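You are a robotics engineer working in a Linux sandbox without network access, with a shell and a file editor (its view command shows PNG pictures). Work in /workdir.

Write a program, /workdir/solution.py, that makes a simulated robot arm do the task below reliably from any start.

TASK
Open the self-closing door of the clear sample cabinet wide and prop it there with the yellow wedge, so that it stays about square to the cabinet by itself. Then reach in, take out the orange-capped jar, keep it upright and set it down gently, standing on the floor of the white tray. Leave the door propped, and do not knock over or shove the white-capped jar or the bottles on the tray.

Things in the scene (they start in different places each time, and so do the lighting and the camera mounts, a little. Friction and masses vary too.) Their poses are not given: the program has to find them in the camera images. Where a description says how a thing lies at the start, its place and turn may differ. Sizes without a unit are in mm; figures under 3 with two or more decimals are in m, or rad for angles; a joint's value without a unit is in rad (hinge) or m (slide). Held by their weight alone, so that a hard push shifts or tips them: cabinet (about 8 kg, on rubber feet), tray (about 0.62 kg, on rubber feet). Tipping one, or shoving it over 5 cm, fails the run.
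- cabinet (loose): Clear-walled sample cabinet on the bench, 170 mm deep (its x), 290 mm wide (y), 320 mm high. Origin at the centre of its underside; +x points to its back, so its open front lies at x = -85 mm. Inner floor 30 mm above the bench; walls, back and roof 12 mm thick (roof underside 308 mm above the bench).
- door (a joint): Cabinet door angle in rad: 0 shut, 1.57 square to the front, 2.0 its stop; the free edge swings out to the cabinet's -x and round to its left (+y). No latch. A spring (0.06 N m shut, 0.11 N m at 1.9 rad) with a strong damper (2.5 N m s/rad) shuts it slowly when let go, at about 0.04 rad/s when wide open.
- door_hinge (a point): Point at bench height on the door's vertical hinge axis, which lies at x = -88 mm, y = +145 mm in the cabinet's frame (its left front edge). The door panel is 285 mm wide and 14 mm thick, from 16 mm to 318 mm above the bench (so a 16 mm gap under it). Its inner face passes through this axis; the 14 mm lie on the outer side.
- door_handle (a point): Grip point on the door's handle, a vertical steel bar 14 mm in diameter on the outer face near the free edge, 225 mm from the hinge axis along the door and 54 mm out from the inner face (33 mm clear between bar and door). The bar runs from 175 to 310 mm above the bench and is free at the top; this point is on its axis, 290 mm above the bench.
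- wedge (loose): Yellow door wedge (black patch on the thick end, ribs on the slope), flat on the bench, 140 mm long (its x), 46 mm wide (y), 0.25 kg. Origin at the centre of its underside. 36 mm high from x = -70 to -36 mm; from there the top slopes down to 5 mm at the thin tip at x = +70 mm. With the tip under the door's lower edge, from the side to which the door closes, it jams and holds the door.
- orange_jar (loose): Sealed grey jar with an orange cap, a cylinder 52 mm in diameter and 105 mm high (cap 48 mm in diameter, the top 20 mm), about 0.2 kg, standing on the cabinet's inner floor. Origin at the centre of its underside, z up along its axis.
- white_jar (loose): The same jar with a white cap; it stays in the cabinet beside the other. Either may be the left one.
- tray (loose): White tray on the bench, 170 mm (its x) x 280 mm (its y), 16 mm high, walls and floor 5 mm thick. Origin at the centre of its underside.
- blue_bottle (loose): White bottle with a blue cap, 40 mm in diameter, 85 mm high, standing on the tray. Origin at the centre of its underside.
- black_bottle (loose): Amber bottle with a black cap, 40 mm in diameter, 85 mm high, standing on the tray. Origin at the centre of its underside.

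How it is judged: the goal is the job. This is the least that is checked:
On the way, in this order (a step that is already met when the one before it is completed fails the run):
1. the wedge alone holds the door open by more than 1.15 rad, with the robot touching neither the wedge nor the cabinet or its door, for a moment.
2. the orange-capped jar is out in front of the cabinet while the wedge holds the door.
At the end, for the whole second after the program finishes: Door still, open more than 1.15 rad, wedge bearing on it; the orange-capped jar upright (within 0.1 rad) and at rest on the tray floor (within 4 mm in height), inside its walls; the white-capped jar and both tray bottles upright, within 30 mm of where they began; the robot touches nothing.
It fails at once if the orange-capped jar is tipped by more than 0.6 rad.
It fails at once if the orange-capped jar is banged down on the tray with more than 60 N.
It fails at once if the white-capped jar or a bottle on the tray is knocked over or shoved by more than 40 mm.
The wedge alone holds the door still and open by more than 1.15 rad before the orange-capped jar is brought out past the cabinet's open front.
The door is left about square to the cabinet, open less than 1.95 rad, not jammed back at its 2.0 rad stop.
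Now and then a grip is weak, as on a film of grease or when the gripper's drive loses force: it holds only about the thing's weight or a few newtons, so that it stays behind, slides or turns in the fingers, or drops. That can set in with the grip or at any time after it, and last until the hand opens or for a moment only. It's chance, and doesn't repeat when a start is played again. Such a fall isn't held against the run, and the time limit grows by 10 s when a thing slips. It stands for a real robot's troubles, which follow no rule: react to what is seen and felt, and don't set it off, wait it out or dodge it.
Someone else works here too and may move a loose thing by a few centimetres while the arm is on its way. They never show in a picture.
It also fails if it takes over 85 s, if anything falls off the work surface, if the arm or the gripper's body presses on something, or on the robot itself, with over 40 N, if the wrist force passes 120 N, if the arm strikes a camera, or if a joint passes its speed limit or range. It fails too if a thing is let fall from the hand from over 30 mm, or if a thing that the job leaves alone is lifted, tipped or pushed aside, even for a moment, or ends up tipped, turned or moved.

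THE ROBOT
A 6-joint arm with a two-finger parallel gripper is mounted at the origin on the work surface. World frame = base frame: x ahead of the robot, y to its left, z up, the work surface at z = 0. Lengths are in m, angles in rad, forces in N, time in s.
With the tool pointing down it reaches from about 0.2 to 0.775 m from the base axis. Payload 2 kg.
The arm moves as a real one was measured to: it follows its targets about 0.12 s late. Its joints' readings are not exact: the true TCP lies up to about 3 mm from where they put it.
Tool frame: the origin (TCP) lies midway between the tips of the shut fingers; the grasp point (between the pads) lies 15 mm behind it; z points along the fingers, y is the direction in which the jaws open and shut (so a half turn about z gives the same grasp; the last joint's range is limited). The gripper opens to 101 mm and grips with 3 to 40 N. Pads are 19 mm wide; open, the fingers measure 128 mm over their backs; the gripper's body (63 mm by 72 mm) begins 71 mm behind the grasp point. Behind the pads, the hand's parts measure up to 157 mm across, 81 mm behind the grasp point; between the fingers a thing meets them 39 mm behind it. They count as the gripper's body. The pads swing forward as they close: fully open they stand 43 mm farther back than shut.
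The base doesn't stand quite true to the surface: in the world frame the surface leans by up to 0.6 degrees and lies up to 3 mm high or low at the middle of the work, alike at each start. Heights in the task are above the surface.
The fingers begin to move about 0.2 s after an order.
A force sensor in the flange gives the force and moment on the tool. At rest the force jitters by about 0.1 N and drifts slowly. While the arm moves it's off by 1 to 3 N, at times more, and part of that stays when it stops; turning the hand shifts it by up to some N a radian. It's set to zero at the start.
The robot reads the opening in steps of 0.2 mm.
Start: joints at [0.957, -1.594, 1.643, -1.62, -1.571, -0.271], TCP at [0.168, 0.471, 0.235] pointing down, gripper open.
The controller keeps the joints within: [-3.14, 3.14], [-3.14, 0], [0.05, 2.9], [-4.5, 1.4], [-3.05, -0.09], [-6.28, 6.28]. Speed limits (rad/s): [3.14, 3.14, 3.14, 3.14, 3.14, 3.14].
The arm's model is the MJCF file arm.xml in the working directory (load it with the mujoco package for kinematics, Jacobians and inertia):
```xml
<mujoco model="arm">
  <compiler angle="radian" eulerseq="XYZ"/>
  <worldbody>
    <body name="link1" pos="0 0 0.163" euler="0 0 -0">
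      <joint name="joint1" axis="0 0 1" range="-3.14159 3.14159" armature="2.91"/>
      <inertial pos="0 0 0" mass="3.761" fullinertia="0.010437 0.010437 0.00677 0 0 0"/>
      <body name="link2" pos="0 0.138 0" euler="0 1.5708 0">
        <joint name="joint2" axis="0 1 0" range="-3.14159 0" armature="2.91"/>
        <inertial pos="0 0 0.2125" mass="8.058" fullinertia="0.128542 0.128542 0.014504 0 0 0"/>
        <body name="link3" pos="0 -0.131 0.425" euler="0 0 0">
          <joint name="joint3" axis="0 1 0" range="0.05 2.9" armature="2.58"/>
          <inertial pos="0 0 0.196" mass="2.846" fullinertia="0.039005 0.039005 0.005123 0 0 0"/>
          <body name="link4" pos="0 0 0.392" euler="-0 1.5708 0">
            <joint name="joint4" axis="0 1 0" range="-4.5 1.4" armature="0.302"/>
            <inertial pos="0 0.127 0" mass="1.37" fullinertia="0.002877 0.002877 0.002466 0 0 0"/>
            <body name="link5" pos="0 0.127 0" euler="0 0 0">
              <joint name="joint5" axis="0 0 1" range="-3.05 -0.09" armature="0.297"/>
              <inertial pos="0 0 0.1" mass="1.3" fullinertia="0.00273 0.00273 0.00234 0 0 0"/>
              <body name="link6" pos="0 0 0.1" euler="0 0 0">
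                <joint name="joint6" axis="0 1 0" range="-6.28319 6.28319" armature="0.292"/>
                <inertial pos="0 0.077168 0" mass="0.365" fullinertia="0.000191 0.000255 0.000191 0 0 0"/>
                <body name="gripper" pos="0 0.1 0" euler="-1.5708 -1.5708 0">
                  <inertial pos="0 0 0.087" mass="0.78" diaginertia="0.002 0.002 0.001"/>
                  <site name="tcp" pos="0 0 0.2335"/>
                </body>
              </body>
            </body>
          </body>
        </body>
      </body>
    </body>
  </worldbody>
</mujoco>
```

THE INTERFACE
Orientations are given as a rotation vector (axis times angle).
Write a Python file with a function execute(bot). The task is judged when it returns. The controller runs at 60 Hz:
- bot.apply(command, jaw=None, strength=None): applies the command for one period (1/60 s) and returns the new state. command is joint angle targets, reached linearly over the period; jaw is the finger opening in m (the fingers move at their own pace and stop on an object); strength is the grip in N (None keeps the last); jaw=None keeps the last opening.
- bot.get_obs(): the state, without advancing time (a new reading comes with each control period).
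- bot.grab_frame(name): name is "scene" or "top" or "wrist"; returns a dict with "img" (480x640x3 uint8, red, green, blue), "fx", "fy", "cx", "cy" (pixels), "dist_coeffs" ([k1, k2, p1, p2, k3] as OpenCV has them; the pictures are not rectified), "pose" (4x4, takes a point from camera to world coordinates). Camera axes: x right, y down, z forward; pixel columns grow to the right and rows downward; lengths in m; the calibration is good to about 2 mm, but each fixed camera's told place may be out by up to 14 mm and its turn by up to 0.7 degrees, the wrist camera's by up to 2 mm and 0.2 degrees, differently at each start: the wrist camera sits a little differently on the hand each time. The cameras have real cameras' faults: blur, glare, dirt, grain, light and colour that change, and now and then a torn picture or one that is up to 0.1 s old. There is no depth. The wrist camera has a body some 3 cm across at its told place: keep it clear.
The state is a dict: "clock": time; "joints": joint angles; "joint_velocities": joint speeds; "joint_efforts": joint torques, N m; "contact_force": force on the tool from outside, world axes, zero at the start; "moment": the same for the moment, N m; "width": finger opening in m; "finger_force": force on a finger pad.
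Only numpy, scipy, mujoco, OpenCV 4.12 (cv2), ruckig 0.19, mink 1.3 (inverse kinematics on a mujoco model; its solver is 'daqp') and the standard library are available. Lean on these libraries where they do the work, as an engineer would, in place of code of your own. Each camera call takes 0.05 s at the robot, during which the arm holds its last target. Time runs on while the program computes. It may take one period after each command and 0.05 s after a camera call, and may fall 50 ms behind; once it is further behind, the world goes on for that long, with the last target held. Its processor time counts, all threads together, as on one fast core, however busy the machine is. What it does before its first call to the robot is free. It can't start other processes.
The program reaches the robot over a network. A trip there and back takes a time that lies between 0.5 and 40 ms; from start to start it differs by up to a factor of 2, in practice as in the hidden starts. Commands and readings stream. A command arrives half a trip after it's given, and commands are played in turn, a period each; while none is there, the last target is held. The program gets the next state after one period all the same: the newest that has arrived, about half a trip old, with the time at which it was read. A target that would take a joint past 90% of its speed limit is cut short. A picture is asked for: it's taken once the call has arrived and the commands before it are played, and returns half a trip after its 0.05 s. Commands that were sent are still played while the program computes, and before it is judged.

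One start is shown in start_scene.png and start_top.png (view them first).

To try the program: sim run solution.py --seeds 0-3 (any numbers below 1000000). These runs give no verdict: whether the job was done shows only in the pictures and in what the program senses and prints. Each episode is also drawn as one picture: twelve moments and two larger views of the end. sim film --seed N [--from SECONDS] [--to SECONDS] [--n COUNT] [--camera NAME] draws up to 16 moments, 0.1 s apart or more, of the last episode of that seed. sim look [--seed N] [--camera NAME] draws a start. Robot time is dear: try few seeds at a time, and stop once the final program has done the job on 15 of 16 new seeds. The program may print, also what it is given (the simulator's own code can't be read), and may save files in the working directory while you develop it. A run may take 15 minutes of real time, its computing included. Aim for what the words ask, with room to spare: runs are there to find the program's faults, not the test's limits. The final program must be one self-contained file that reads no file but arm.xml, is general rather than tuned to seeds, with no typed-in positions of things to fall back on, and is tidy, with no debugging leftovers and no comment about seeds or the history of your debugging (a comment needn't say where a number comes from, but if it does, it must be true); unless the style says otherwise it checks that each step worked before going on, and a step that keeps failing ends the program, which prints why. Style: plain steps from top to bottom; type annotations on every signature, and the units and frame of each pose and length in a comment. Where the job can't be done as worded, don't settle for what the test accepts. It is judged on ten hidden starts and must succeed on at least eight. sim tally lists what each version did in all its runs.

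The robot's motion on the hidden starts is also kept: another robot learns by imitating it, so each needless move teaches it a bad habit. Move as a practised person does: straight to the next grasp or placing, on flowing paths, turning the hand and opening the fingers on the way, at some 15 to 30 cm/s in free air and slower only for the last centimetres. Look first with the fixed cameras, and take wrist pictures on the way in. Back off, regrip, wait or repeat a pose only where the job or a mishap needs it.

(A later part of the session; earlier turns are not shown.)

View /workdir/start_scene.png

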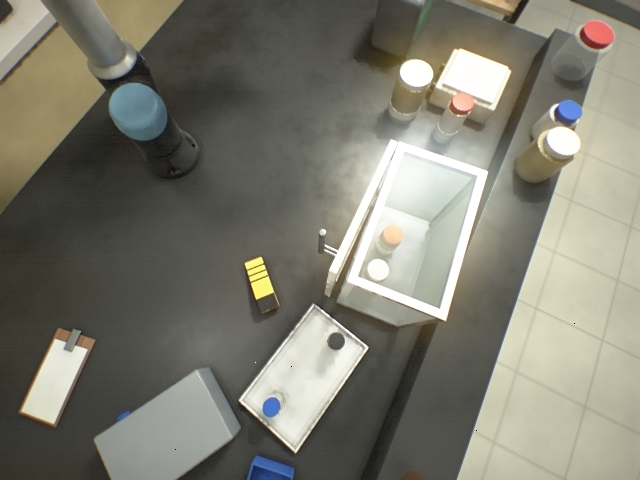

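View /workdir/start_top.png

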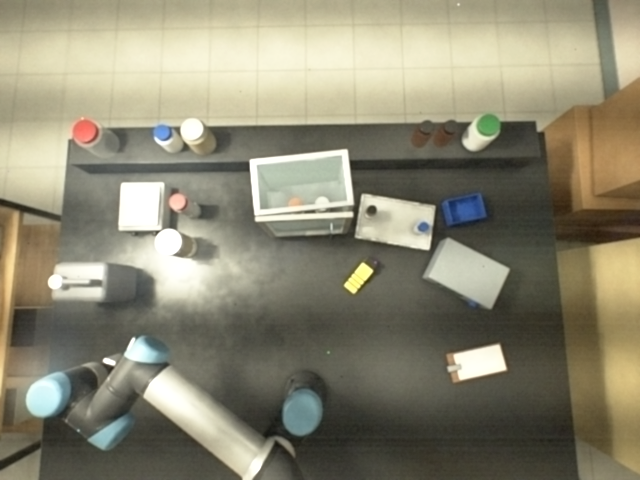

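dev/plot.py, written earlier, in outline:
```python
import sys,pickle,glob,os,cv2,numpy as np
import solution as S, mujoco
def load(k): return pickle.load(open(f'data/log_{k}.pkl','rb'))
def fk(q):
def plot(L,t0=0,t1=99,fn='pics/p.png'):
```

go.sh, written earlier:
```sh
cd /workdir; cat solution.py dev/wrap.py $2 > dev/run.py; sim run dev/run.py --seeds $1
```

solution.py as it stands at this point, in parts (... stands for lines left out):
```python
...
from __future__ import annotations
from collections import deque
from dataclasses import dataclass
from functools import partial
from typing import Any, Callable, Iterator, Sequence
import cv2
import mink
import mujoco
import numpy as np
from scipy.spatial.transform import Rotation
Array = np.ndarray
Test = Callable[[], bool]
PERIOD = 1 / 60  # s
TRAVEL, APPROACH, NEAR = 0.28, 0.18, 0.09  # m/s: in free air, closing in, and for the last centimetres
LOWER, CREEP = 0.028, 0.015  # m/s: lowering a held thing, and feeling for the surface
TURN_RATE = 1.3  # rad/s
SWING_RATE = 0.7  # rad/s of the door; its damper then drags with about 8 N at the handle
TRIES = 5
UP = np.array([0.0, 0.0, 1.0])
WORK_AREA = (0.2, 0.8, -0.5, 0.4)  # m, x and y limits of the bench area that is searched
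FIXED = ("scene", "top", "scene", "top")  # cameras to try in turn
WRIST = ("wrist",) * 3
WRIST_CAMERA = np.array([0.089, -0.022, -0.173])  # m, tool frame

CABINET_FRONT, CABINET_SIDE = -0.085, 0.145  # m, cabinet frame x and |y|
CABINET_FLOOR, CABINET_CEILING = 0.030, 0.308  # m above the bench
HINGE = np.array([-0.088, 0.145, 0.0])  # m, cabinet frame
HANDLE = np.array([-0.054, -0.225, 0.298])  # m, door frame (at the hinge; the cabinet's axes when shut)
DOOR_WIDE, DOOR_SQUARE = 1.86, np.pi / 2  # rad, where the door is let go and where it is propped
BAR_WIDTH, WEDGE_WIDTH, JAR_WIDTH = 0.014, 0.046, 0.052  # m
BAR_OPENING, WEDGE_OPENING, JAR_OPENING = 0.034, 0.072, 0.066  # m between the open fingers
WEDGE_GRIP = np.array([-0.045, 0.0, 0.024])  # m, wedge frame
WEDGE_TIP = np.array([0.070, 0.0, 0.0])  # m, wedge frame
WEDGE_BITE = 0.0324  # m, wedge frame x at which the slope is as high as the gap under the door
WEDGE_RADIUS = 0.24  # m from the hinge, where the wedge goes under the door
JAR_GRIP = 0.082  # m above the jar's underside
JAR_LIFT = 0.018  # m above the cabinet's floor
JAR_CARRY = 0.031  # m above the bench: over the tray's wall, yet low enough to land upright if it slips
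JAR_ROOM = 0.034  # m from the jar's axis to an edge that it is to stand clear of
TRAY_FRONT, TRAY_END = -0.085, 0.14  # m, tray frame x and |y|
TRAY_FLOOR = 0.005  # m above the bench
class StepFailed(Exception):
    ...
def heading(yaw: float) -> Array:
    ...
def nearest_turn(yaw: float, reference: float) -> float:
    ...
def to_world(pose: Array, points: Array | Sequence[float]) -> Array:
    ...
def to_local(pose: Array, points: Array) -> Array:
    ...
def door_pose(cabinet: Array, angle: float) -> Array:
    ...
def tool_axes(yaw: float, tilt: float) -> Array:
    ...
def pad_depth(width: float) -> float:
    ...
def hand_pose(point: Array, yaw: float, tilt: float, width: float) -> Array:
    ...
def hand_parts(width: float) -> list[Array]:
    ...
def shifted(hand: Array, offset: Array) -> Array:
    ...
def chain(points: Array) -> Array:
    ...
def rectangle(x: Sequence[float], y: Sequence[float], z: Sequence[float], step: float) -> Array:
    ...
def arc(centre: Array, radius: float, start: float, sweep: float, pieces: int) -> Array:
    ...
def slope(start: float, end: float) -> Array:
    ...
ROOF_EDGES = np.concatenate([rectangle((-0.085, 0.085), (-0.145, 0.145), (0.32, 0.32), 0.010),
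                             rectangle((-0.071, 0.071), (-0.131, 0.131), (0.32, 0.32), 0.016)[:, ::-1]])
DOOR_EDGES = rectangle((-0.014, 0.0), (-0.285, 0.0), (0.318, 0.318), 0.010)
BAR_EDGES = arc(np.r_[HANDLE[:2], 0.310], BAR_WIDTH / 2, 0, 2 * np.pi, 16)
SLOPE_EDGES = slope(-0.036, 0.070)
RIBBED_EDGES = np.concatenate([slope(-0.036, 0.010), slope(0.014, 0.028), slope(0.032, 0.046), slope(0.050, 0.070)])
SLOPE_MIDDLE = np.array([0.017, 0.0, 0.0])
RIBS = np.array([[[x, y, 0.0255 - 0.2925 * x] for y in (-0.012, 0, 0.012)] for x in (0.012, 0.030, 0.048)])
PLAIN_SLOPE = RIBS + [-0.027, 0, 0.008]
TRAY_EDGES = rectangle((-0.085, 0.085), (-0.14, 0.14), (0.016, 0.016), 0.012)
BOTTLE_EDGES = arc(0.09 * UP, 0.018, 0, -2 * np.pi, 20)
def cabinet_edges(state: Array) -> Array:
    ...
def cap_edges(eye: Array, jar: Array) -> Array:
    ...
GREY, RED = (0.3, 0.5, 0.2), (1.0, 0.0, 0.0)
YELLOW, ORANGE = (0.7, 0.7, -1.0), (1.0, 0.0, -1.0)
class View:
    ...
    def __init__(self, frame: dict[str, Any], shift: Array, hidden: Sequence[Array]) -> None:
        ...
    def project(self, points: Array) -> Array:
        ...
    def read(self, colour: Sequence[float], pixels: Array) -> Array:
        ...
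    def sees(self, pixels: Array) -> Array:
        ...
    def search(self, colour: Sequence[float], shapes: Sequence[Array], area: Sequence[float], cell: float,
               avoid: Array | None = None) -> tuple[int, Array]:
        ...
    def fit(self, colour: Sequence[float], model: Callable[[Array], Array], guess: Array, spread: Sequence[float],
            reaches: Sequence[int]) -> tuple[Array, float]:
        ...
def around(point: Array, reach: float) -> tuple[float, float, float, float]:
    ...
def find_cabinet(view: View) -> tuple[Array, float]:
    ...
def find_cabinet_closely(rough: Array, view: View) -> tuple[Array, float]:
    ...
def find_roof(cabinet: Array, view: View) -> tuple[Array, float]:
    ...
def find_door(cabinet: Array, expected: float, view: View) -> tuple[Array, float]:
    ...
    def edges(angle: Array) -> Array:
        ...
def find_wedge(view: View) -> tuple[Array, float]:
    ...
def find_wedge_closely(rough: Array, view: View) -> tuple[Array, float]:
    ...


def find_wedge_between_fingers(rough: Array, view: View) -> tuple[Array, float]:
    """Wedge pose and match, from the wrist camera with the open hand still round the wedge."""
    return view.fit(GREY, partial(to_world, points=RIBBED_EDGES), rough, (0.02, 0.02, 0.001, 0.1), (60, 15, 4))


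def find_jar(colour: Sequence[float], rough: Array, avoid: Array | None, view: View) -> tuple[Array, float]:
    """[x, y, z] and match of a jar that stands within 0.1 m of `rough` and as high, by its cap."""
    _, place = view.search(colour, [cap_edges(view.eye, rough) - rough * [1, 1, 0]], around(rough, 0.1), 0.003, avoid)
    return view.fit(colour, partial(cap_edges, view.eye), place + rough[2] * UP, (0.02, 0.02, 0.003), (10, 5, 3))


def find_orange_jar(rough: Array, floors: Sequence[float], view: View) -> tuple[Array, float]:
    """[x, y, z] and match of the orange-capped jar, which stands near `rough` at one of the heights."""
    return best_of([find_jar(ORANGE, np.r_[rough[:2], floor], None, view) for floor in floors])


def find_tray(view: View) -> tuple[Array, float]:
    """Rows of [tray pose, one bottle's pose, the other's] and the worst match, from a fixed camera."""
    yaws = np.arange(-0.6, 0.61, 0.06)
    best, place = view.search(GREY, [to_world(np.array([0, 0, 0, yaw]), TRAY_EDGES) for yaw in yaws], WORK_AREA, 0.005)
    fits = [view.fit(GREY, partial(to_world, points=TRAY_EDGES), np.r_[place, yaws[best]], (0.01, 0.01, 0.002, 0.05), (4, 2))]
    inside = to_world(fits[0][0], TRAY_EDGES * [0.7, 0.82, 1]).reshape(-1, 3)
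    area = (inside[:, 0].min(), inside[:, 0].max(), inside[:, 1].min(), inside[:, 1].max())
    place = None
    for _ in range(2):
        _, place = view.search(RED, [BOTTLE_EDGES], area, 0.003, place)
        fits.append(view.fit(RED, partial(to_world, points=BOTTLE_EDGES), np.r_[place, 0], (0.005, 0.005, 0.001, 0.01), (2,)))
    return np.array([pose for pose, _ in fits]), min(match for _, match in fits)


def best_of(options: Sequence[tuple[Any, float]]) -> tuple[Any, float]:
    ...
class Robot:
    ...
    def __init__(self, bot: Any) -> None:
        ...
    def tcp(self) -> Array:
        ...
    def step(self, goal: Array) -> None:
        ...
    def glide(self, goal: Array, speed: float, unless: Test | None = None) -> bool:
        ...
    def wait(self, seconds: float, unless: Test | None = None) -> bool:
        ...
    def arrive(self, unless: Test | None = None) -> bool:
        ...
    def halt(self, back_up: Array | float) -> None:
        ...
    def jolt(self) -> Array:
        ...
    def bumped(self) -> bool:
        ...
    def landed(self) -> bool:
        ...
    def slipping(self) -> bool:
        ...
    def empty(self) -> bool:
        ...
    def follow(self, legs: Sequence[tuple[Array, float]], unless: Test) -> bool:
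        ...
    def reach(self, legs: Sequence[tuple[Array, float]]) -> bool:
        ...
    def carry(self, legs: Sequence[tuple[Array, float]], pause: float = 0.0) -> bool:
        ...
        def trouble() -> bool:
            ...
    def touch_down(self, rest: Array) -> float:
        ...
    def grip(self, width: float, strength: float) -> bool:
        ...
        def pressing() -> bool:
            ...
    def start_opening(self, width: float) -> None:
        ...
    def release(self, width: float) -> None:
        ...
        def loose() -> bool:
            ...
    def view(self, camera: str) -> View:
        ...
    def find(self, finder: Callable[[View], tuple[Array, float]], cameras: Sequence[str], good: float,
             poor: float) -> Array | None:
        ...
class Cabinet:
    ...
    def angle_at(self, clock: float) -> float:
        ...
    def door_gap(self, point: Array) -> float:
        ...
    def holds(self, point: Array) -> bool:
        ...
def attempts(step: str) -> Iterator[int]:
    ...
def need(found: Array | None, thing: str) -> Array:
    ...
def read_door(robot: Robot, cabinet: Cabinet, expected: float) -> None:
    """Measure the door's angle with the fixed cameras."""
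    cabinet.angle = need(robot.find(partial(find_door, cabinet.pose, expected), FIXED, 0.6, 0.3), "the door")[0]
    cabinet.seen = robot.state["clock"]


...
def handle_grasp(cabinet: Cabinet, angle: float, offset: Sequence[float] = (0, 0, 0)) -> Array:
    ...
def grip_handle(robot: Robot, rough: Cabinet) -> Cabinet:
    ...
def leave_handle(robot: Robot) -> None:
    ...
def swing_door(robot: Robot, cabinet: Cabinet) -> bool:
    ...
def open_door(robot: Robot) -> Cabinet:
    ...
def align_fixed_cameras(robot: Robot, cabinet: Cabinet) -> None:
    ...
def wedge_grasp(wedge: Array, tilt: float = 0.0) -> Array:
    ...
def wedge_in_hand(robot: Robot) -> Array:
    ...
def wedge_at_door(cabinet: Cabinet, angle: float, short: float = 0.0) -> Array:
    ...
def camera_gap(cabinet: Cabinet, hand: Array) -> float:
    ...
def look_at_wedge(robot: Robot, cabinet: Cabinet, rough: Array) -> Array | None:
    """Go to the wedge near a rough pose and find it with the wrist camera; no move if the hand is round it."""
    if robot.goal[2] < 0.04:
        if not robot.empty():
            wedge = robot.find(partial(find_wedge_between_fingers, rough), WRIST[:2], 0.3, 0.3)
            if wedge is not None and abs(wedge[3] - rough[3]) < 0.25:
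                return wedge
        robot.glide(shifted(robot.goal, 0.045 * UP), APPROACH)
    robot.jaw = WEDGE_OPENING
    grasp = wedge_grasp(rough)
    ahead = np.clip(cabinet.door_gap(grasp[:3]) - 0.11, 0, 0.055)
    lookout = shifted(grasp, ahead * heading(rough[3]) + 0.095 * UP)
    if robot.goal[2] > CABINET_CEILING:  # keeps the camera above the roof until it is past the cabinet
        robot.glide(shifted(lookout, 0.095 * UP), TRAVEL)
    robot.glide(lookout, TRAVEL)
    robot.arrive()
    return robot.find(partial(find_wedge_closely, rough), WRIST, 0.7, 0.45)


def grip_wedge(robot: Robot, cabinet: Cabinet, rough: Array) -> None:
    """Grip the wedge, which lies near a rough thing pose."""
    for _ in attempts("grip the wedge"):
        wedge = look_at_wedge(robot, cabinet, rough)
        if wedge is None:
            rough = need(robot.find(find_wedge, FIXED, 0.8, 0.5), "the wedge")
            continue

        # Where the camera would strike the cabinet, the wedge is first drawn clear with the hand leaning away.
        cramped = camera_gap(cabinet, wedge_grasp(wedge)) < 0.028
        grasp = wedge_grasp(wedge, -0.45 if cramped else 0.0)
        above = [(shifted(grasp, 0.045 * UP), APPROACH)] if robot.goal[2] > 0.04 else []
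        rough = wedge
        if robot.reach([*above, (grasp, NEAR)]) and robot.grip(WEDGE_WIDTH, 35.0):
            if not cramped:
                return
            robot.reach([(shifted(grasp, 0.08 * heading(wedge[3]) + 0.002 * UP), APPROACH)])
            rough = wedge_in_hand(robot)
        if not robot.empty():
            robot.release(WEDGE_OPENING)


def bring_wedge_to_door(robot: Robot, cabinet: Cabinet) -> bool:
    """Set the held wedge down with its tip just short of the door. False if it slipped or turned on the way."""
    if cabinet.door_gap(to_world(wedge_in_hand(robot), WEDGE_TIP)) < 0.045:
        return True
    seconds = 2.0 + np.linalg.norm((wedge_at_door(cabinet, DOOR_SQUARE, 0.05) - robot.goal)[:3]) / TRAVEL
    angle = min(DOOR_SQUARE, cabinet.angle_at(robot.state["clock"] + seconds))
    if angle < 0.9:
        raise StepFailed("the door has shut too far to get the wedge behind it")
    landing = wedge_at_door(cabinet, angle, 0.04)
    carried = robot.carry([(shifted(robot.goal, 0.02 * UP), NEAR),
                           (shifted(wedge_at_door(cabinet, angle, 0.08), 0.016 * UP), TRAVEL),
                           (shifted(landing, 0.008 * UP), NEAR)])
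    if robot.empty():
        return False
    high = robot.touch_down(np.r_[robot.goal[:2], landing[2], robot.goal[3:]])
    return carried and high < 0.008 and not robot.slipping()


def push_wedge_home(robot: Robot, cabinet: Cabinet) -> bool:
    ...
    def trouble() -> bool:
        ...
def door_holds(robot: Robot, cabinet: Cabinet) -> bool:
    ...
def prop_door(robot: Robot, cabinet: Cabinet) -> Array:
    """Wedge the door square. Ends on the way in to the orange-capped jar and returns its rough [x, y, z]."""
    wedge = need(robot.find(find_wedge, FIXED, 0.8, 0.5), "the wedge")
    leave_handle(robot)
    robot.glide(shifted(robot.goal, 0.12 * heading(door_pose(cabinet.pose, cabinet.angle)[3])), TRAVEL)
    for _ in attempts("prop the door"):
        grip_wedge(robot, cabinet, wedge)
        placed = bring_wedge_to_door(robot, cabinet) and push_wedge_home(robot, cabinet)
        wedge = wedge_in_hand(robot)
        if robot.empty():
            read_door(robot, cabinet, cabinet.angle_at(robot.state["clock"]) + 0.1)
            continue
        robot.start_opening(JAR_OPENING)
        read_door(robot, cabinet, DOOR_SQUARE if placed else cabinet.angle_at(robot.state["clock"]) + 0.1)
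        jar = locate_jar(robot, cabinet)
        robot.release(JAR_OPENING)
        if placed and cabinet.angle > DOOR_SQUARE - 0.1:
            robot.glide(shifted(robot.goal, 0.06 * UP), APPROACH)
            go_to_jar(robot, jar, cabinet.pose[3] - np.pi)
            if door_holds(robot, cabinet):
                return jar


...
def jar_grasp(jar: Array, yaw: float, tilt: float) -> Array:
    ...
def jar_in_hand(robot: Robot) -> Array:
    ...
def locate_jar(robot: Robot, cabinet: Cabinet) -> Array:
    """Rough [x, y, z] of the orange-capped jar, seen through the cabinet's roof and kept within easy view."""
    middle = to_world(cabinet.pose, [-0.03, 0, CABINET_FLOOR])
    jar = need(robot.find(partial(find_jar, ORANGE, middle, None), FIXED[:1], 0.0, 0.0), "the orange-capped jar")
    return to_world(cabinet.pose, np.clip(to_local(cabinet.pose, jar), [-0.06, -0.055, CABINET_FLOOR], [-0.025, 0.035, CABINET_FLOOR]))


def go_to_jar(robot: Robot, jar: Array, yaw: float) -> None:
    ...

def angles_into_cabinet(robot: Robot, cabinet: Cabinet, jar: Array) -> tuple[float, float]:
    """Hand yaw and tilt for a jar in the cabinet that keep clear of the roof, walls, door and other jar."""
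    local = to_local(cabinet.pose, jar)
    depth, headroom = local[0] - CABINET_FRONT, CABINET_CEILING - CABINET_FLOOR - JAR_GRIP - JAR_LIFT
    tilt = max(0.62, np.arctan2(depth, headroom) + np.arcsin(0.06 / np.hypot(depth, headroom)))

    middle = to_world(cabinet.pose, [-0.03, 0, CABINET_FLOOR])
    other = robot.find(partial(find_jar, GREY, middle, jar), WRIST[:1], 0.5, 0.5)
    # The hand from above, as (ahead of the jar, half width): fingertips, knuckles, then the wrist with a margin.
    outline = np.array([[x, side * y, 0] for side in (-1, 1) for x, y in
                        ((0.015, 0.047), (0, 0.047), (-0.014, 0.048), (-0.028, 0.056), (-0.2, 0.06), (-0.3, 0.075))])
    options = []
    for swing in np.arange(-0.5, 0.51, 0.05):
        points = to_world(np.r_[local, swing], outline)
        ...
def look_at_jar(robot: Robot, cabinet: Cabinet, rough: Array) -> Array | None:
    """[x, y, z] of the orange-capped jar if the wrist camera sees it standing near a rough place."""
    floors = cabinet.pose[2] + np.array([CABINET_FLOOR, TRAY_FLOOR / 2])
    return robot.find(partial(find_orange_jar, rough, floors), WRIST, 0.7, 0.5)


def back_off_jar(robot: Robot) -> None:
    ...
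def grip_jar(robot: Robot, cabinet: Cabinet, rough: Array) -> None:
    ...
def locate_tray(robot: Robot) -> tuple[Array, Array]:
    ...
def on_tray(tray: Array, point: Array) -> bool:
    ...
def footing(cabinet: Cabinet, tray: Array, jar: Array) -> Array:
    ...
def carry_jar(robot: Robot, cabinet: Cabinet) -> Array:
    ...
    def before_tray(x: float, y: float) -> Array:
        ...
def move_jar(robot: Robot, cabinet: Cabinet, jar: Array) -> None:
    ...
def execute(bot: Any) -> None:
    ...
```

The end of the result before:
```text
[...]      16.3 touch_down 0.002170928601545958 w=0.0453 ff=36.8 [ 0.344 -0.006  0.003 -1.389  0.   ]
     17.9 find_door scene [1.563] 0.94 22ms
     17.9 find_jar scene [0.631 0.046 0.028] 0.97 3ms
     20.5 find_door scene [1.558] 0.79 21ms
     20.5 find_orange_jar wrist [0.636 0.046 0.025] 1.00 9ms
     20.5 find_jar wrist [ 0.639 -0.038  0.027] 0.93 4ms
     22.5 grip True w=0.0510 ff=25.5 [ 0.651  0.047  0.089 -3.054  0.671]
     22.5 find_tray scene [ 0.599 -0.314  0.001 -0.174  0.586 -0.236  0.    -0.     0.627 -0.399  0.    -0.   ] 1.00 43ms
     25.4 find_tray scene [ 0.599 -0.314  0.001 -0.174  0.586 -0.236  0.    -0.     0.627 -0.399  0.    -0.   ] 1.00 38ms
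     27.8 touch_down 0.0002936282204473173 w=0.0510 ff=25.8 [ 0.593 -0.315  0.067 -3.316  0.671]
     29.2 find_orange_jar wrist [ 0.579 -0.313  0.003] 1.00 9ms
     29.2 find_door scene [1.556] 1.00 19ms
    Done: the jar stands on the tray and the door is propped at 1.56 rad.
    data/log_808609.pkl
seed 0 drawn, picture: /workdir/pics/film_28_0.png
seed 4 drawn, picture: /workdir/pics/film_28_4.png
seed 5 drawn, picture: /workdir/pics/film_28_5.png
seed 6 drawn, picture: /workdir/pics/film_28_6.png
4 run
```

```bash
cd /workdir; python - <<'E'
import sys;sys.path.insert(0,'dev')
from plot import *
o=[]
L=load(808702);frames(L,[6,8,9],'pics/a.png');o.append(cv2.imread('pics/a.png'))
L=load(809692);frames(L,[1,5,10],'pics/a.png');o.append(cv2.imread('pics/a.png'))
cv2.imwrite('pics/f.png',np.vstack(o)); plot(load(812737))
E
sim film --seed 5 --from 20 --to 24.5 --n 8 --camera top; sim film --seed 0 --from 12 --to 22 --n 16
```

View /workdir/pics/f.png

View /workdir/pics/p.png

```text
picture: /workdir/pics/part_1_5.png
picture: /workdir/pics/part_2_0.png
```

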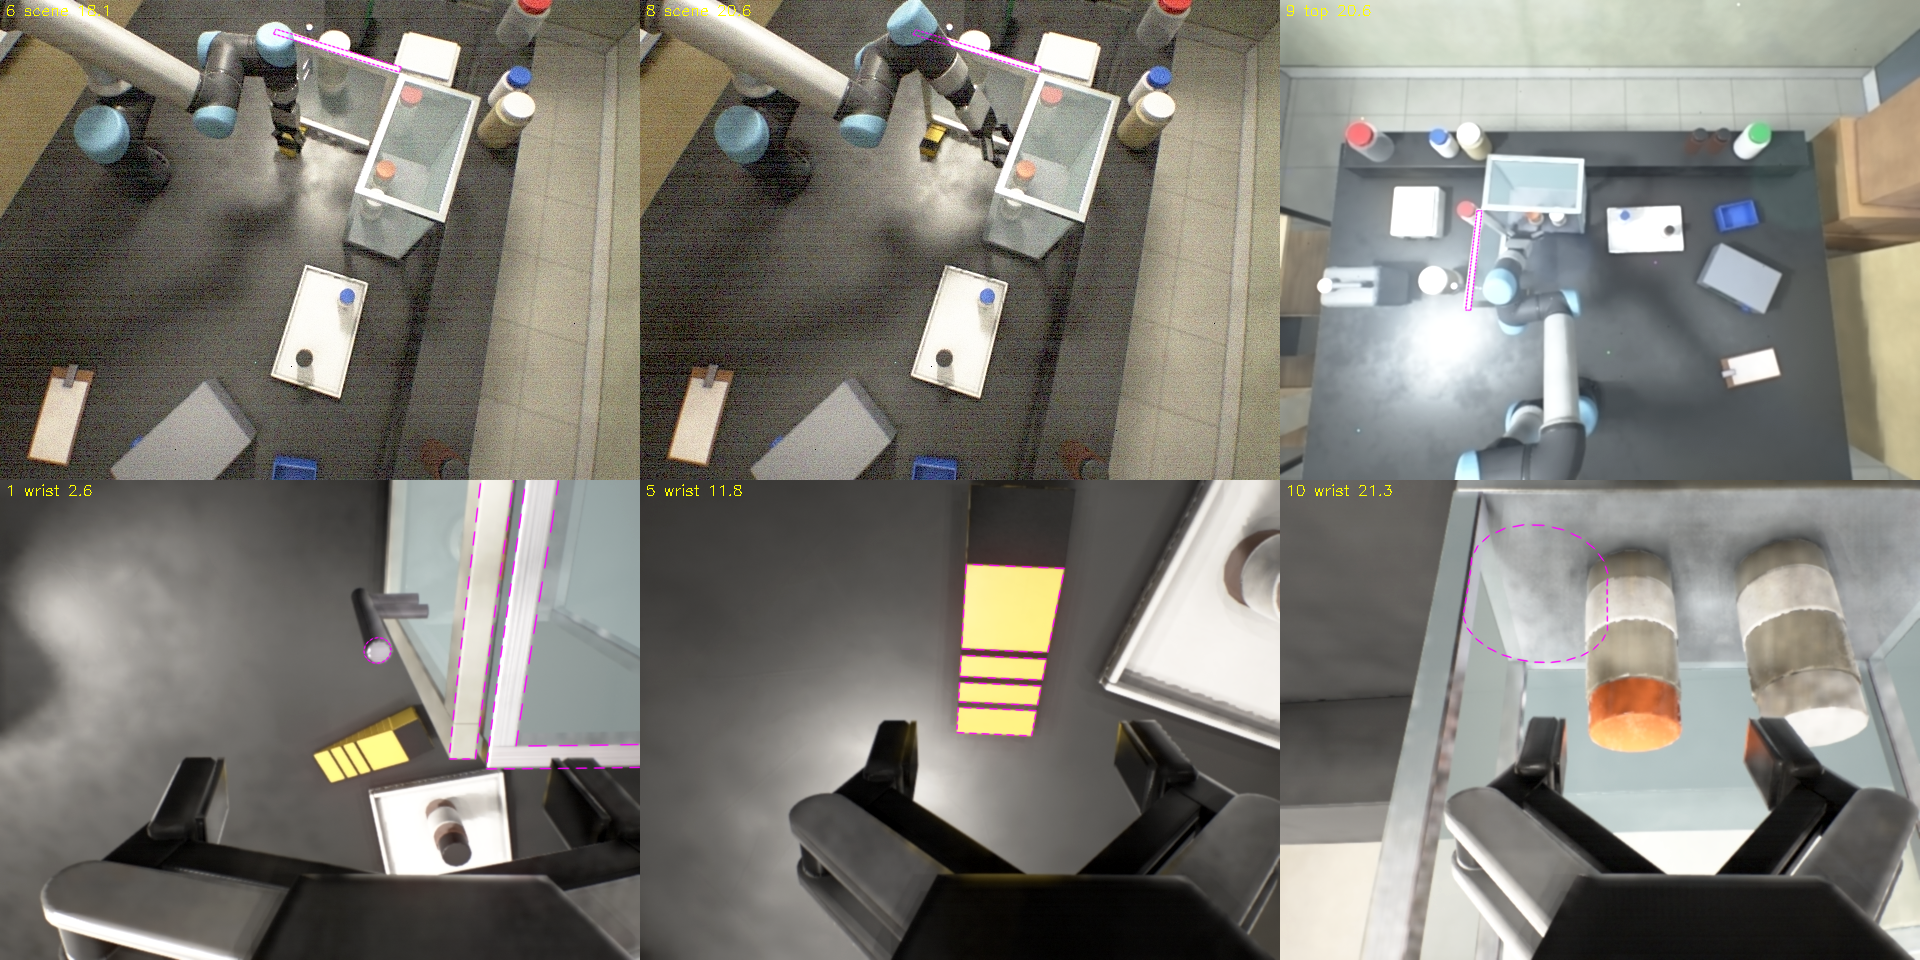

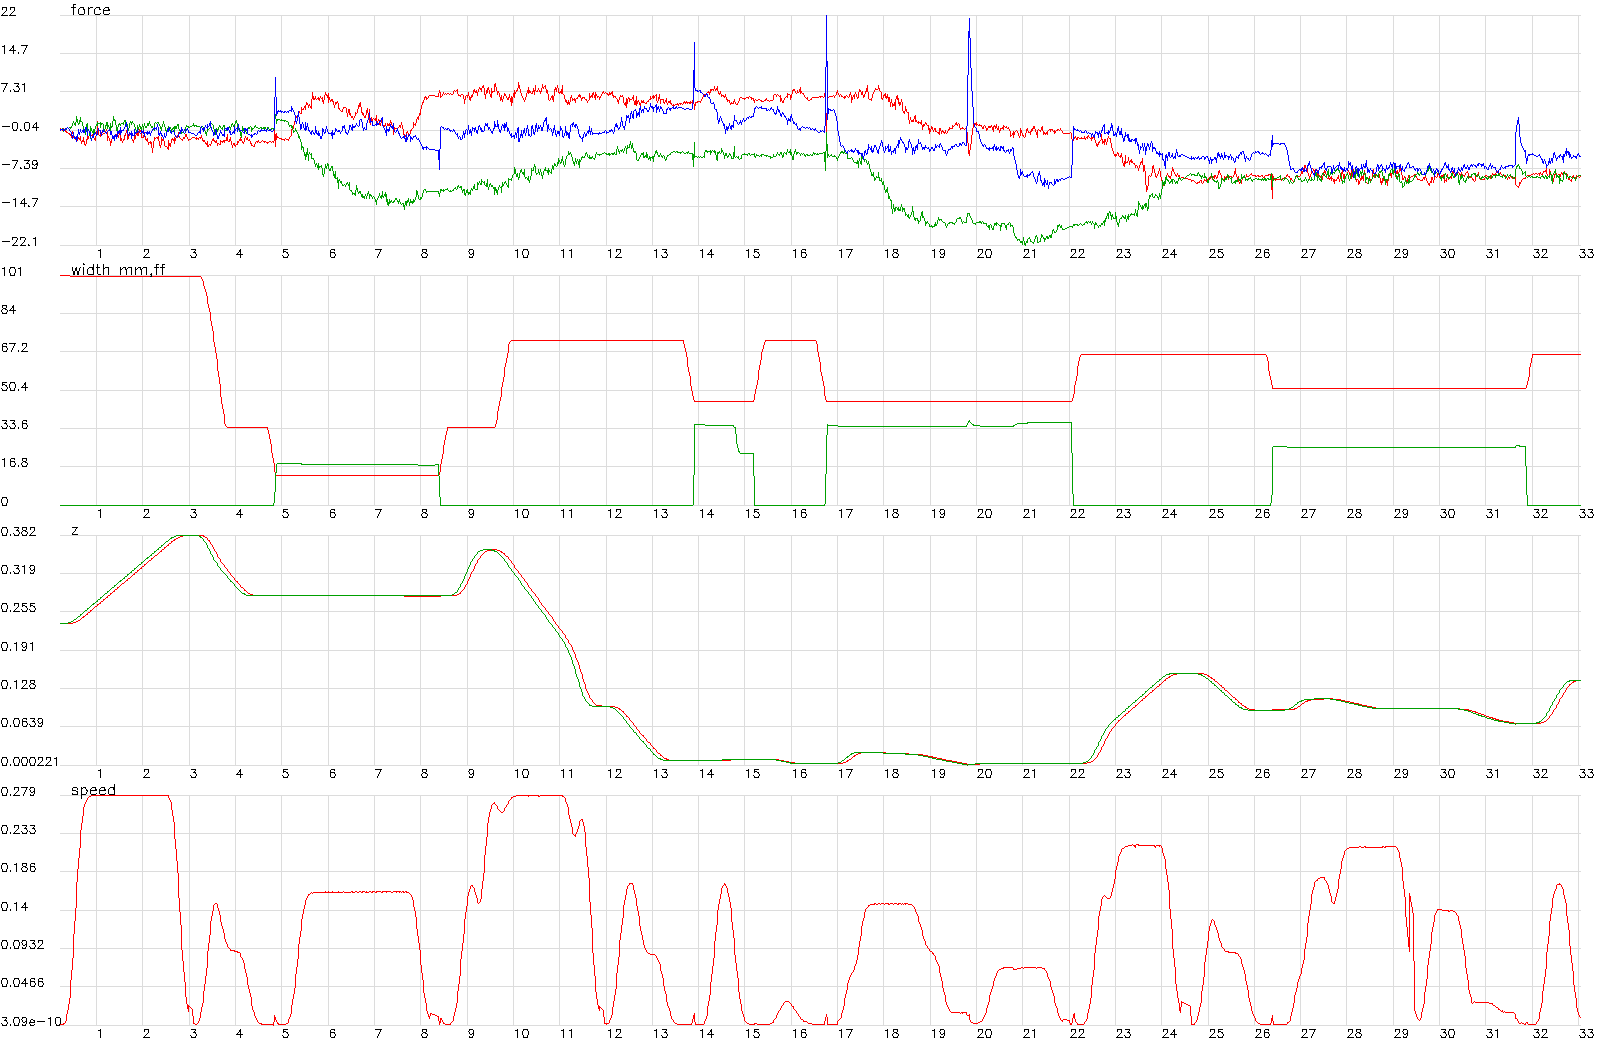

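View /workdir/pics/part_1_5.png

View /workdir/pics/part_2_0.png

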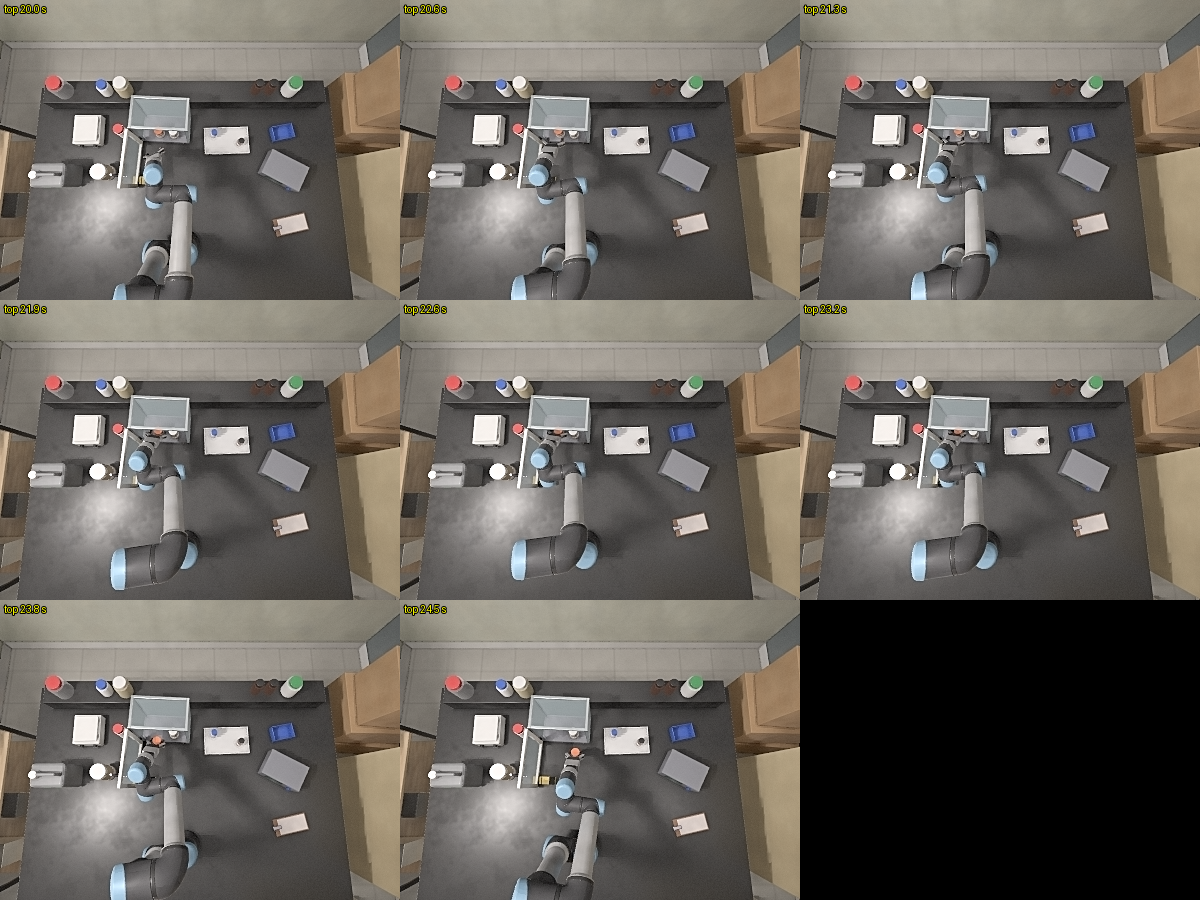

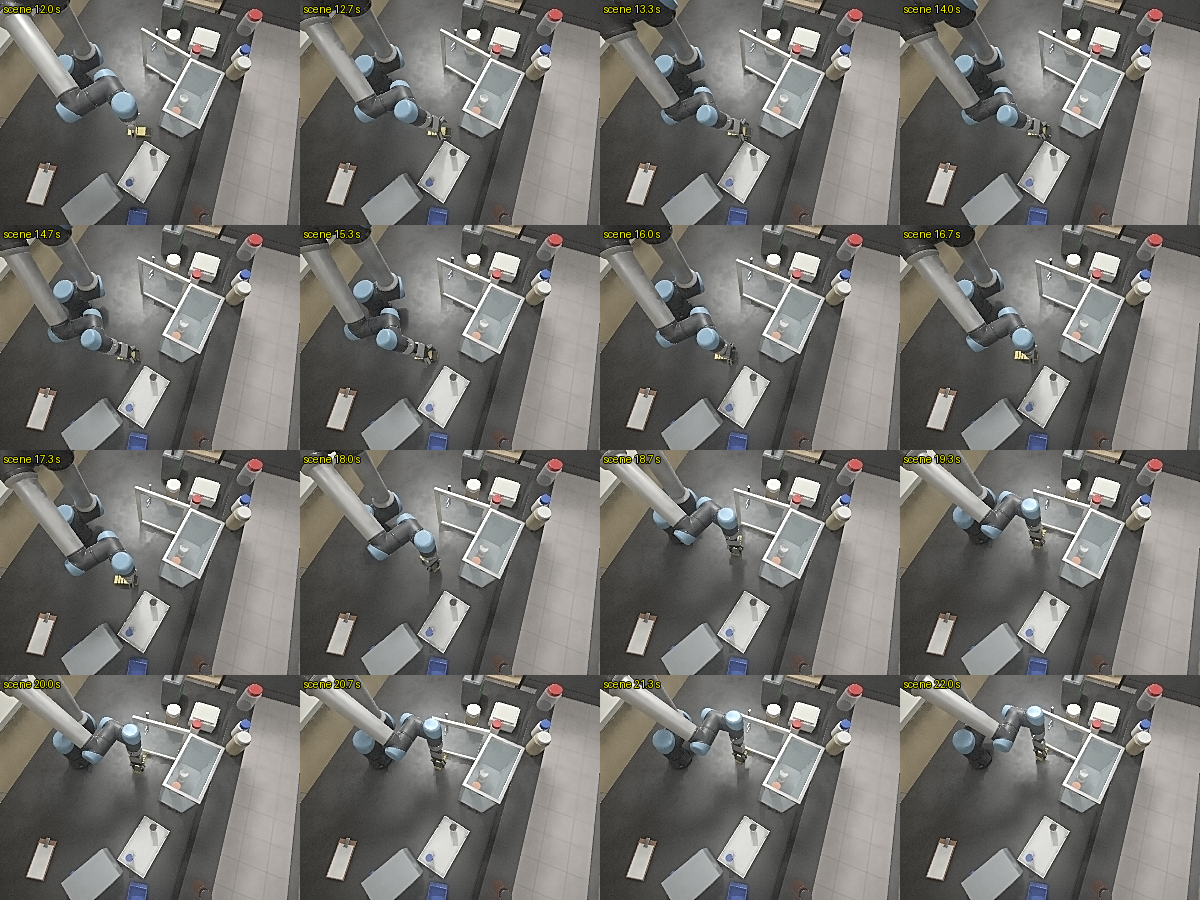

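```bash
cd /workdir; cat > dev/clear.py <<'E'
import sys;sys.path.insert(0,'dev')
from plot import *
def box(p,lo,hi): return np.linalg.norm(np.maximum(np.maximum(np.array(lo)-p,p-np.array(hi)),0),axis=-1)
def clear(k):
    L=load(k); cab=[f for f in L['finds'] if f[0]=='find_cabinet_closely'][-1][3][0][:4]
    t_rel=[L['frames'][f[2]][1] for f in L['finds'] if f[0]=='find_roof'][0]
    dr=[(t_rel,1.86)]+[(L['frames'][f[2]][1],f[3][0][0]) for f in L['finds'] if f[0]=='find_door']
    cam=L['frames'][0][2]['pose'][:3,3]; R={}
    def upd(n,v,t):
        if n not in R or v<R[n][0]: R[n]=(v,t)
    for q,_,_,st in L['states'][::3]:
        t=st['clock'];d.qpos[:]=st['joints'];mujoco.mj_kinematics(m,d)
        T=d.site_xmat[0].reshape(3,3);p=d.site_xpos[0];X=d.xpos
        ax5=(X[6]-X[5])/.1; ax4=(X[5]-X[4])/.127
        parts={'cam':((p+T@S.WRIST_CAMERA)[None],.015),'body':(np.linspace(p-.12*T[:,2],X[6]-.02*T[:,2],12),.04),
          'wrist':(np.r_[np.linspace(X[6],X[5]-.02*ax5,6),np.linspace(X[5],X[4],6)],.042),'fore':(np.linspace(X[3],X[4],14),.055)}
        a=np.interp(t,*zip(*dr))
        for n,(P,r) in parts.items():
            l=S.to_local(cab,P)
            g=min(box(l,[-.085,-.145,.308],[.085,.145,.32]).min(),box(l,[-.085,-.145,0],[.085,-.133,.32]).min(),box(l,[-.085,.133,0],[.085,.145,.32]).min())
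            upd(n+'-cab',g-r,t)
            if t>t_rel: upd(n+'-door',box(S.to_local(S.door_pose(cab,a),P),[-.014,-.285,.016],[0,0,.318]).min()-r,t)
            upd('scenecam',np.linalg.norm(P-cam,axis=1).min()-r,t)
        up=np.r_[np.linspace(X[2],X[2]+d.xmat[2].reshape(3,3)[:,2]*.425,14),np.linspace([0,0,0],X[1],5),np.linspace(X[1],X[2],5)]
        upd('self',np.linalg.norm(np.r_[parts['wrist'][0],parts['cam'][0]][:,None]-up,axis=-1).min()-.042-.06,t)
        upd('elbow',2.9-st['joints'][2],t)
    print(k,' '.join('%s %d@%.0f'%(n,v*1000,t) for n,(v,t) in R.items() if not n.startswith('fore')))
for k in sys.argv[1:]: clear(k)
E
python dev/clear.py 812737 809692 808702 808609 489124 489068 488504
```

```text
812737 cam-cab 24@11 scenecam 279@3 body-cab 27@27 wrist-cab 91@26 self 117@29 elbow 408@29 cam-door 134@8 body-door 43@23 wrist-door 43@22
809692 cam-cab 28@15 scenecam 329@3 body-cab 29@24 wrist-cab 53@15 self 90@26 elbow 328@26 cam-door 134@8 body-door 41@19 wrist-door 41@19
808702 cam-cab 109@15 scenecam 298@3 body-cab 35@23 wrist-cab 98@23 self 104@25 elbow 372@25 cam-door 106@22 body-door 35@19 wrist-door 36@18
808609 cam-cab 141@5 scenecam 240@3 body-cab 28@23 wrist-cab 90@22 self 100@24 elbow 357@24 cam-door 118@24 body-door 35@19 wrist-door 18@18
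489124 cam-cab 97@23 scenecam 257@3 body-cab 29@24 wrist-cab 89@23 self 109@25 elbow 383@25 cam-door 135@8 body-door 37@19 wrist-door 38@19
489068 cam-cab 51@15 scenecam 310@3 body-cab 28@24 wrist-cab 91@23 self 119@26 elbow 415@26 cam-door 135@8 body-door 38@19 wrist-door 39@19
488504 cam-cab 97@23 scenecam 298@3 body-cab 27@23 wrist-cab 90@22 self 103@25 elbow 365@25 cam-door 135@8 body-door 36@19 wrist-door 37@18
```

```bash
cd /workdir; cat > dev/edit4.py <<'E'
exec(open('dev/ed.py').read())
rep("WEDGE_RADIUS = 0.24 ","WEDGE_RADIUS = 0.255 ")
rep("robot.glide(shifted(lookout, 0.095 * UP), TRAVEL)","robot.glide(shifted(lookout, 0.11 * UP), TRAVEL)")
rep("expected), FIXED, 0.6, 0.3)","expected), FIXED, 0.45, 0.3)")
rep("CABINET_FRONT, CABINET_SIDE =","CAMERA_ROOM = 0.028  # m to keep between the wrist camera's middle and the cabinet\n\nCABINET_FRONT, CABINET_SIDE =")
s=s.replace("# m, tool frame\n\nCAMERA_ROOM","# m, tool frame\nCAMERA_ROOM")
rep("wedge_grasp(wedge)) < 0.028","wedge_grasp(wedge)) < CAMERA_ROOM")
between("    landing = wedge_at_door(cabinet, angle, 0.04)","    if robot.empty():\n        return False\n    high",'''    landing, staging = wedge_at_door(cabinet, angle, 0.04), shifted(wedge_at_door(cabinet, angle, 0.08), 0.016 * UP)
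    lifted = shifted(robot.goal, 0.02 * UP)
    for back in np.arange(0, 0.15, 0.02):  # as far toward the robot as the camera needs to get round the cabinet
        drawn = shifted(lifted, -back * heading(cabinet.pose[3]))
        if min(camera_gap(cabinet, hand) for hand in np.linspace(drawn, staging, 20)) > CAMERA_ROOM + 0.012:
            break
    carried = robot.carry([(lifted, NEAR), (drawn, APPROACH), (staging, TRAVEL), (shifted(landing, 0.008 * UP), NEAR)])
''')
between("def find_jar(","def find_tray(",'''def find_jar(colour: Sequence[float], roughs: Sequence[Array], reach: float, view: View) -> tuple[Array, float]:
    """[x, y, z] and match, by its cap, of a jar that stands within `reach` of one of the rough places and as high."""
    fits = []
    for rough in roughs:
        _, place = view.search(colour, [cap_edges(view.eye, rough) - rough * [1, 1, 0]], around(rough, reach), 0.003)
        fits.append(view.fit(colour, partial(cap_edges, view.eye), place + rough[2] * UP, (0.02, 0.02, 0.003), (10, 5, 3)))
    return best_of(fits)


''')
rep("partial(find_jar, ORANGE, middle, None)","partial(find_jar, ORANGE, [middle], 0.1)")
rep('''    middle = to_world(cabinet.pose, [-0.03, 0, CABINET_FLOOR])
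    other = robot.find(partial(find_jar, GREY, middle, jar), WRIST[:1], 0.5, 0.5)
''','''    beside = [to_world(cabinet.pose, [local[0], y, CABINET_FLOOR]) for y in local[1] + np.array([-0.09, 0.09])]
    other = robot.find(partial(find_jar, GREY, beside, 0.04), WRIST[:1], 0.5, 0.5)
''')
rep('''    floors = cabinet.pose[2] + np.array([CABINET_FLOOR, TRAY_FLOOR / 2])
    return robot.find(partial(find_orange_jar, rough, floors), WRIST, 0.7, 0.5)''','''    roughs = [np.r_[rough[:2], cabinet.pose[2] + floor] for floor in (CABINET_FLOOR, TRAY_FLOOR / 2)]
    return robot.find(partial(find_jar, ORANGE, roughs, 0.1), WRIST, 0.7, 0.5)''')
save()
E
python dev/edit4.py
cat > dev/inject.py <<'E'

# dev-only fault injection: (grip number, delay s, duration s, kind)
import os as _os
_PLAN=eval(open('dev/plan.txt').read())
_apply=_Bot.apply
def _inj(s,q,jaw=None,strength=None):
    if not hasattr(s,'n'): s.n=0; s.prev=None; s.t0=0; s.ff=0
    if jaw==0.0 and s.prev!=0.0: s.n+=1; s.t0=s.t
    s.prev=jaw; hide=False
    for n,delay,dur,kind in _PLAN:
        if n==s.n and jaw==0.0 and delay<s.t-s.t0<delay+dur:
            if kind=='weak': strength=3.0
            else: jaw={20.:.03,35.:.047,25.:.053}[strength]
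        if n==s.n and kind=='grease': hide=True
    st=dict(_apply(s,q,jaw,strength))
    if hide and s.prev==0.0:
        s.ff=max(s.ff,st['finger_force']); st['finger_force']=s.ff
    else: s.ff=0
    return st
_Bot.apply=_inj
E
echo "[(2,1.3,9,'weak'),(4,2.3,0.06,'grease')]" > dev/plan.txt; sh dev/go.sh 8 dev/inject.py
echo "[(1,1.5,9,'open'),(3,1.5,0.3,'grease'),(5,0.7,9,'weak')]" > dev/plan.txt; sh dev/go.sh 9 dev/inject.py
```

```text
seed 8: ran (38.03 s, 0.12 s of it while the program computed)
  peaks (forces smoothed over 0.04 s; joint_speed as a share of its limit): {'wrist_N': 16.68, 'joint_speed': 0.47}; upsets: ['wedge was moved 16 mm at 10.9 s']
  printed:
      0.0 find_cabinet scene [ 0.713  0.084 -0.009  0.076  0.017] 0.99 128ms
      3.0 find_cabinet_closely wrist [ 0.698  0.089 -0.001  0.069 -0.003] 0.88 17ms
      5.0 grip True w=0.0130 ff=18.0 [ 0.562 -0.001  0.281  1.64   0.   ]
      8.2 find_roof scene [ 0.713  0.084 -0.01   0.073] 0.99 2ms
      8.2 find_roof top [0.704 0.08  0.001 0.071] 1.00 3ms
      8.2 find_wedge scene [ 0.335 -0.019  0.     3.548] 0.93 23ms
     11.4 find_wedge_closely wrist [ 0.344 -0.003  0.     3.479] 1.00 14ms
     13.5 grip True w=0.0453 ff=32.8 [0.387 0.012 0.003 0.338 0.   ]
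     14.3 carry False w=0.0462 ff=0.8 [ 0.382  0.019  0.022 -0.063  0.   ]
     15.4 touch_down 0.0036442930620522937 w=0.0459 ff=3.3 [ 0.382  0.019  0.005 -0.063  0.   ]
     15.4 find_door scene [1.548] 1.00 21ms
     15.4 find_jar scene [0.675 0.118 0.029] 1.00 3ms
     15.8 find_wedge_between_fingers wrist [ 0.337  0.024 -0.     3.075] 0.43 2ms
     16.9 grip True w=0.0454 ff=31.7 [ 0.382  0.021  0.002 -0.067  0.   ]
     19.2 touch_down 0.0043744487228021475 w=0.0453 ff=35.1 [ 0.381  0.053  0.006 -1.331  0.   ]
     21.1 find_door scene [1.563] 0.89 22ms
     21.1 find_jar scene [0.675 0.118 0.029] 1.00 3ms
     23.7 find_door scene [1.56] 0.73 21ms
     23.7 find_jar wrist [0.679 0.12  0.026] 1.00 7ms
     23.7 find_jar wrist [0.665 0.029 0.027] 0.82 7ms
     25.7 grip True w=0.0510 ff=25.5 [ 0.694  0.12   0.09  -3.123  0.685]
     25.7 find_tray scene [ 0.64  -0.323  0.001  0.167  0.6   -0.24   0.    -0.     0.625 -0.418 -0.     0.   ] 1.00 35ms
     28.0 carry False w=0.0462 ff=26.2 [ 0.519 -0.102  0.101 -3.023  0.685]
     28.5 touch_down 0.03312341944815704 w=0.0462 ff=26.7 [ 0.519 -0.102  0.096 -3.023  0.685]
     28.8 find_jar wrist [ 0.505 -0.102 -0.002] 1.00 7ms
     30.8 grip True w=0.0510 ff=25.4 [ 0.52  -0.101  0.062 -3.023  0.685]
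     30.8 find_tray scene [ 0.64  -0.323  0.001  0.167  0.6   -0.24   0.    -0.     0.625 -0.418 -0.     0.   ] 1.00 33ms
     32.8 find_tray scene [ 0.64  -0.323  0.001  0.165  0.625 -0.418 -0.     0.     0.599 -0.24  -0.    -0.   ] 1.00 34ms
     35.1 touch_down 0.0008772937329944303 w=0.0510 ff=25.8 [ 0.635 -0.325  0.069 -2.976  0.685]
     36.5 find_jar wrist [ 0.623 -0.329  0.003] 1.00 7ms
     36.5 find_door scene [1.56] 1.00 24ms
    Done: the jar stands on the tray and the door is propped at 1.56 rad.
    data/log_925911.pkl
seed 8 drawn, picture: /workdir/pics/film_29_8.png
1 run
seed 9: ran (42.5 s, 0.17 s of it while the program computed)
  peaks (forces smoothed over 0.04 s; joint_speed as a share of its limit): {'wrist_N': 17.92, 'joint_speed': 0.47}; upsets: ['wedge was moved 22 mm at 15.1 s']
  printed:
      0.0 find_cabinet scene [0.676 0.148 0.    0.074 0.005] 0.99 123ms
      2.8 find_cabinet_closely wrist [ 0.682  0.146 -0.     0.073  0.   ] 0.78 14ms
      4.7 grip True w=0.0130 ff=18.5 [0.547 0.056 0.282 1.644 0.   ]
      7.7 find_door wrist [0.696] 1.00 21ms
      9.7 grip True w=0.0130 ff=18.3 [0.415 0.126 0.282 0.988 0.   ]
     12.0 find_roof scene [0.675 0.147 0.002 0.073] 0.97 3ms
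     12.0 find_roof top [0.699 0.149 0.001 0.073] 0.38 3ms
     12.0 find_roof top [0.697 0.145 0.002 0.076] 0.58 2ms
     12.0 find_wedge scene [ 0.472 -0.114  0.     2.705] 1.00 23ms
     15.7 find_wedge_closely wrist [ 0.453 -0.128  0.     2.694] 1.00 11ms
     17.7 grip True w=0.0453 ff=35.9 [ 0.494 -0.148  0.003 -0.447  0.   ]
     19.2 carry False w=0.0448 ff=35.9 [ 0.361  0.088  0.019 -1.384  0.   ]
     19.3 touch_down 0.016534786184526883 w=0.0448 ff=35.9 [ 0.361  0.088  0.019 -1.384  0.   ]
     19.3 find_door scene [1.566] 0.90 21ms
     19.3 find_jar scene [0.656 0.194 0.03 ] 0.68 2ms
     19.6 find_wedge_between_fingers wrist [0.349 0.151 0.    1.787] 0.22 3ms
     19.6 find_wedge_between_fingers wrist [0.348 0.151 0.    1.789] 0.22 2ms
     20.8 find_wedge_closely wrist [ 0.356  0.113 -0.001  1.802] 0.97 16ms
     22.9 grip True w=0.0454 ff=32.9 [ 0.366  0.07   0.001 -1.339  0.   ]
     24.8 touch_down -0.001121151083193779 w=0.0453 ff=36.9 [ 0.378  0.094  0.001 -1.254  0.   ]
     26.9 find_door scene [1.584] 0.81 19ms
     26.9 find_jar scene [0.656 0.194 0.03 ] 0.65 2ms
     29.5 find_door scene [1.596] 0.61 21ms
     29.5 find_jar wrist [0.656 0.181 0.026] 0.97 6ms
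     29.5 find_jar wrist [0.644 0.086 0.027] 0.85 9ms
     31.5 grip True w=0.0510 ff=26.8 [ 0.67   0.182  0.089 -3.069  0.656]
     31.5 find_tray scene [ 0.607 -0.342  0.    -0.086  0.657 -0.252  0.    -0.     0.63  -0.419  0.    -0.   ] 1.00 34ms
     31.8 carry False w=0.0517 ff=4.3 [ 0.67   0.182  0.09  -3.069  0.656]
     32.2 touch_down -0.0038449554304944983 w=0.0518 ff=4.2 [ 0.67   0.182  0.09  -3.069  0.656]
     32.5 find_jar wrist [0.655 0.18  0.027] 0.81 6ms
     33.6 grip True w=0.0509 ff=26.7 [ 0.669  0.181  0.091 -3.069  0.656]
     33.6 find_tray scene [ 0.607 -0.342  0.    -0.086  0.657 -0.252  0.    -0.     0.63  -0.419  0.    -0.   ] 1.00 34ms
     37.2 find_tray scene [ 0.607 -0.342  0.    -0.085  0.657 -0.252  0.    -0.     0.63  -0.419  0.    -0.   ] 1.00 31ms
     39.6 touch_down 0.0010041175343459968 w=0.0509 ff=27.0 [ 0.602 -0.332  0.069 -3.227  0.656]
     40.9 find_jar wrist [ 0.591 -0.331  0.003] 1.00 10ms
     40.9 find_door scene [1.583] 0.90 21ms
    Done: the jar stands on the tray and the door is propped at 1.58 rad.
    data/log_972427.pkl
seed 9 drawn, picture: /workdir/pics/film_30_9.png
1 run
```

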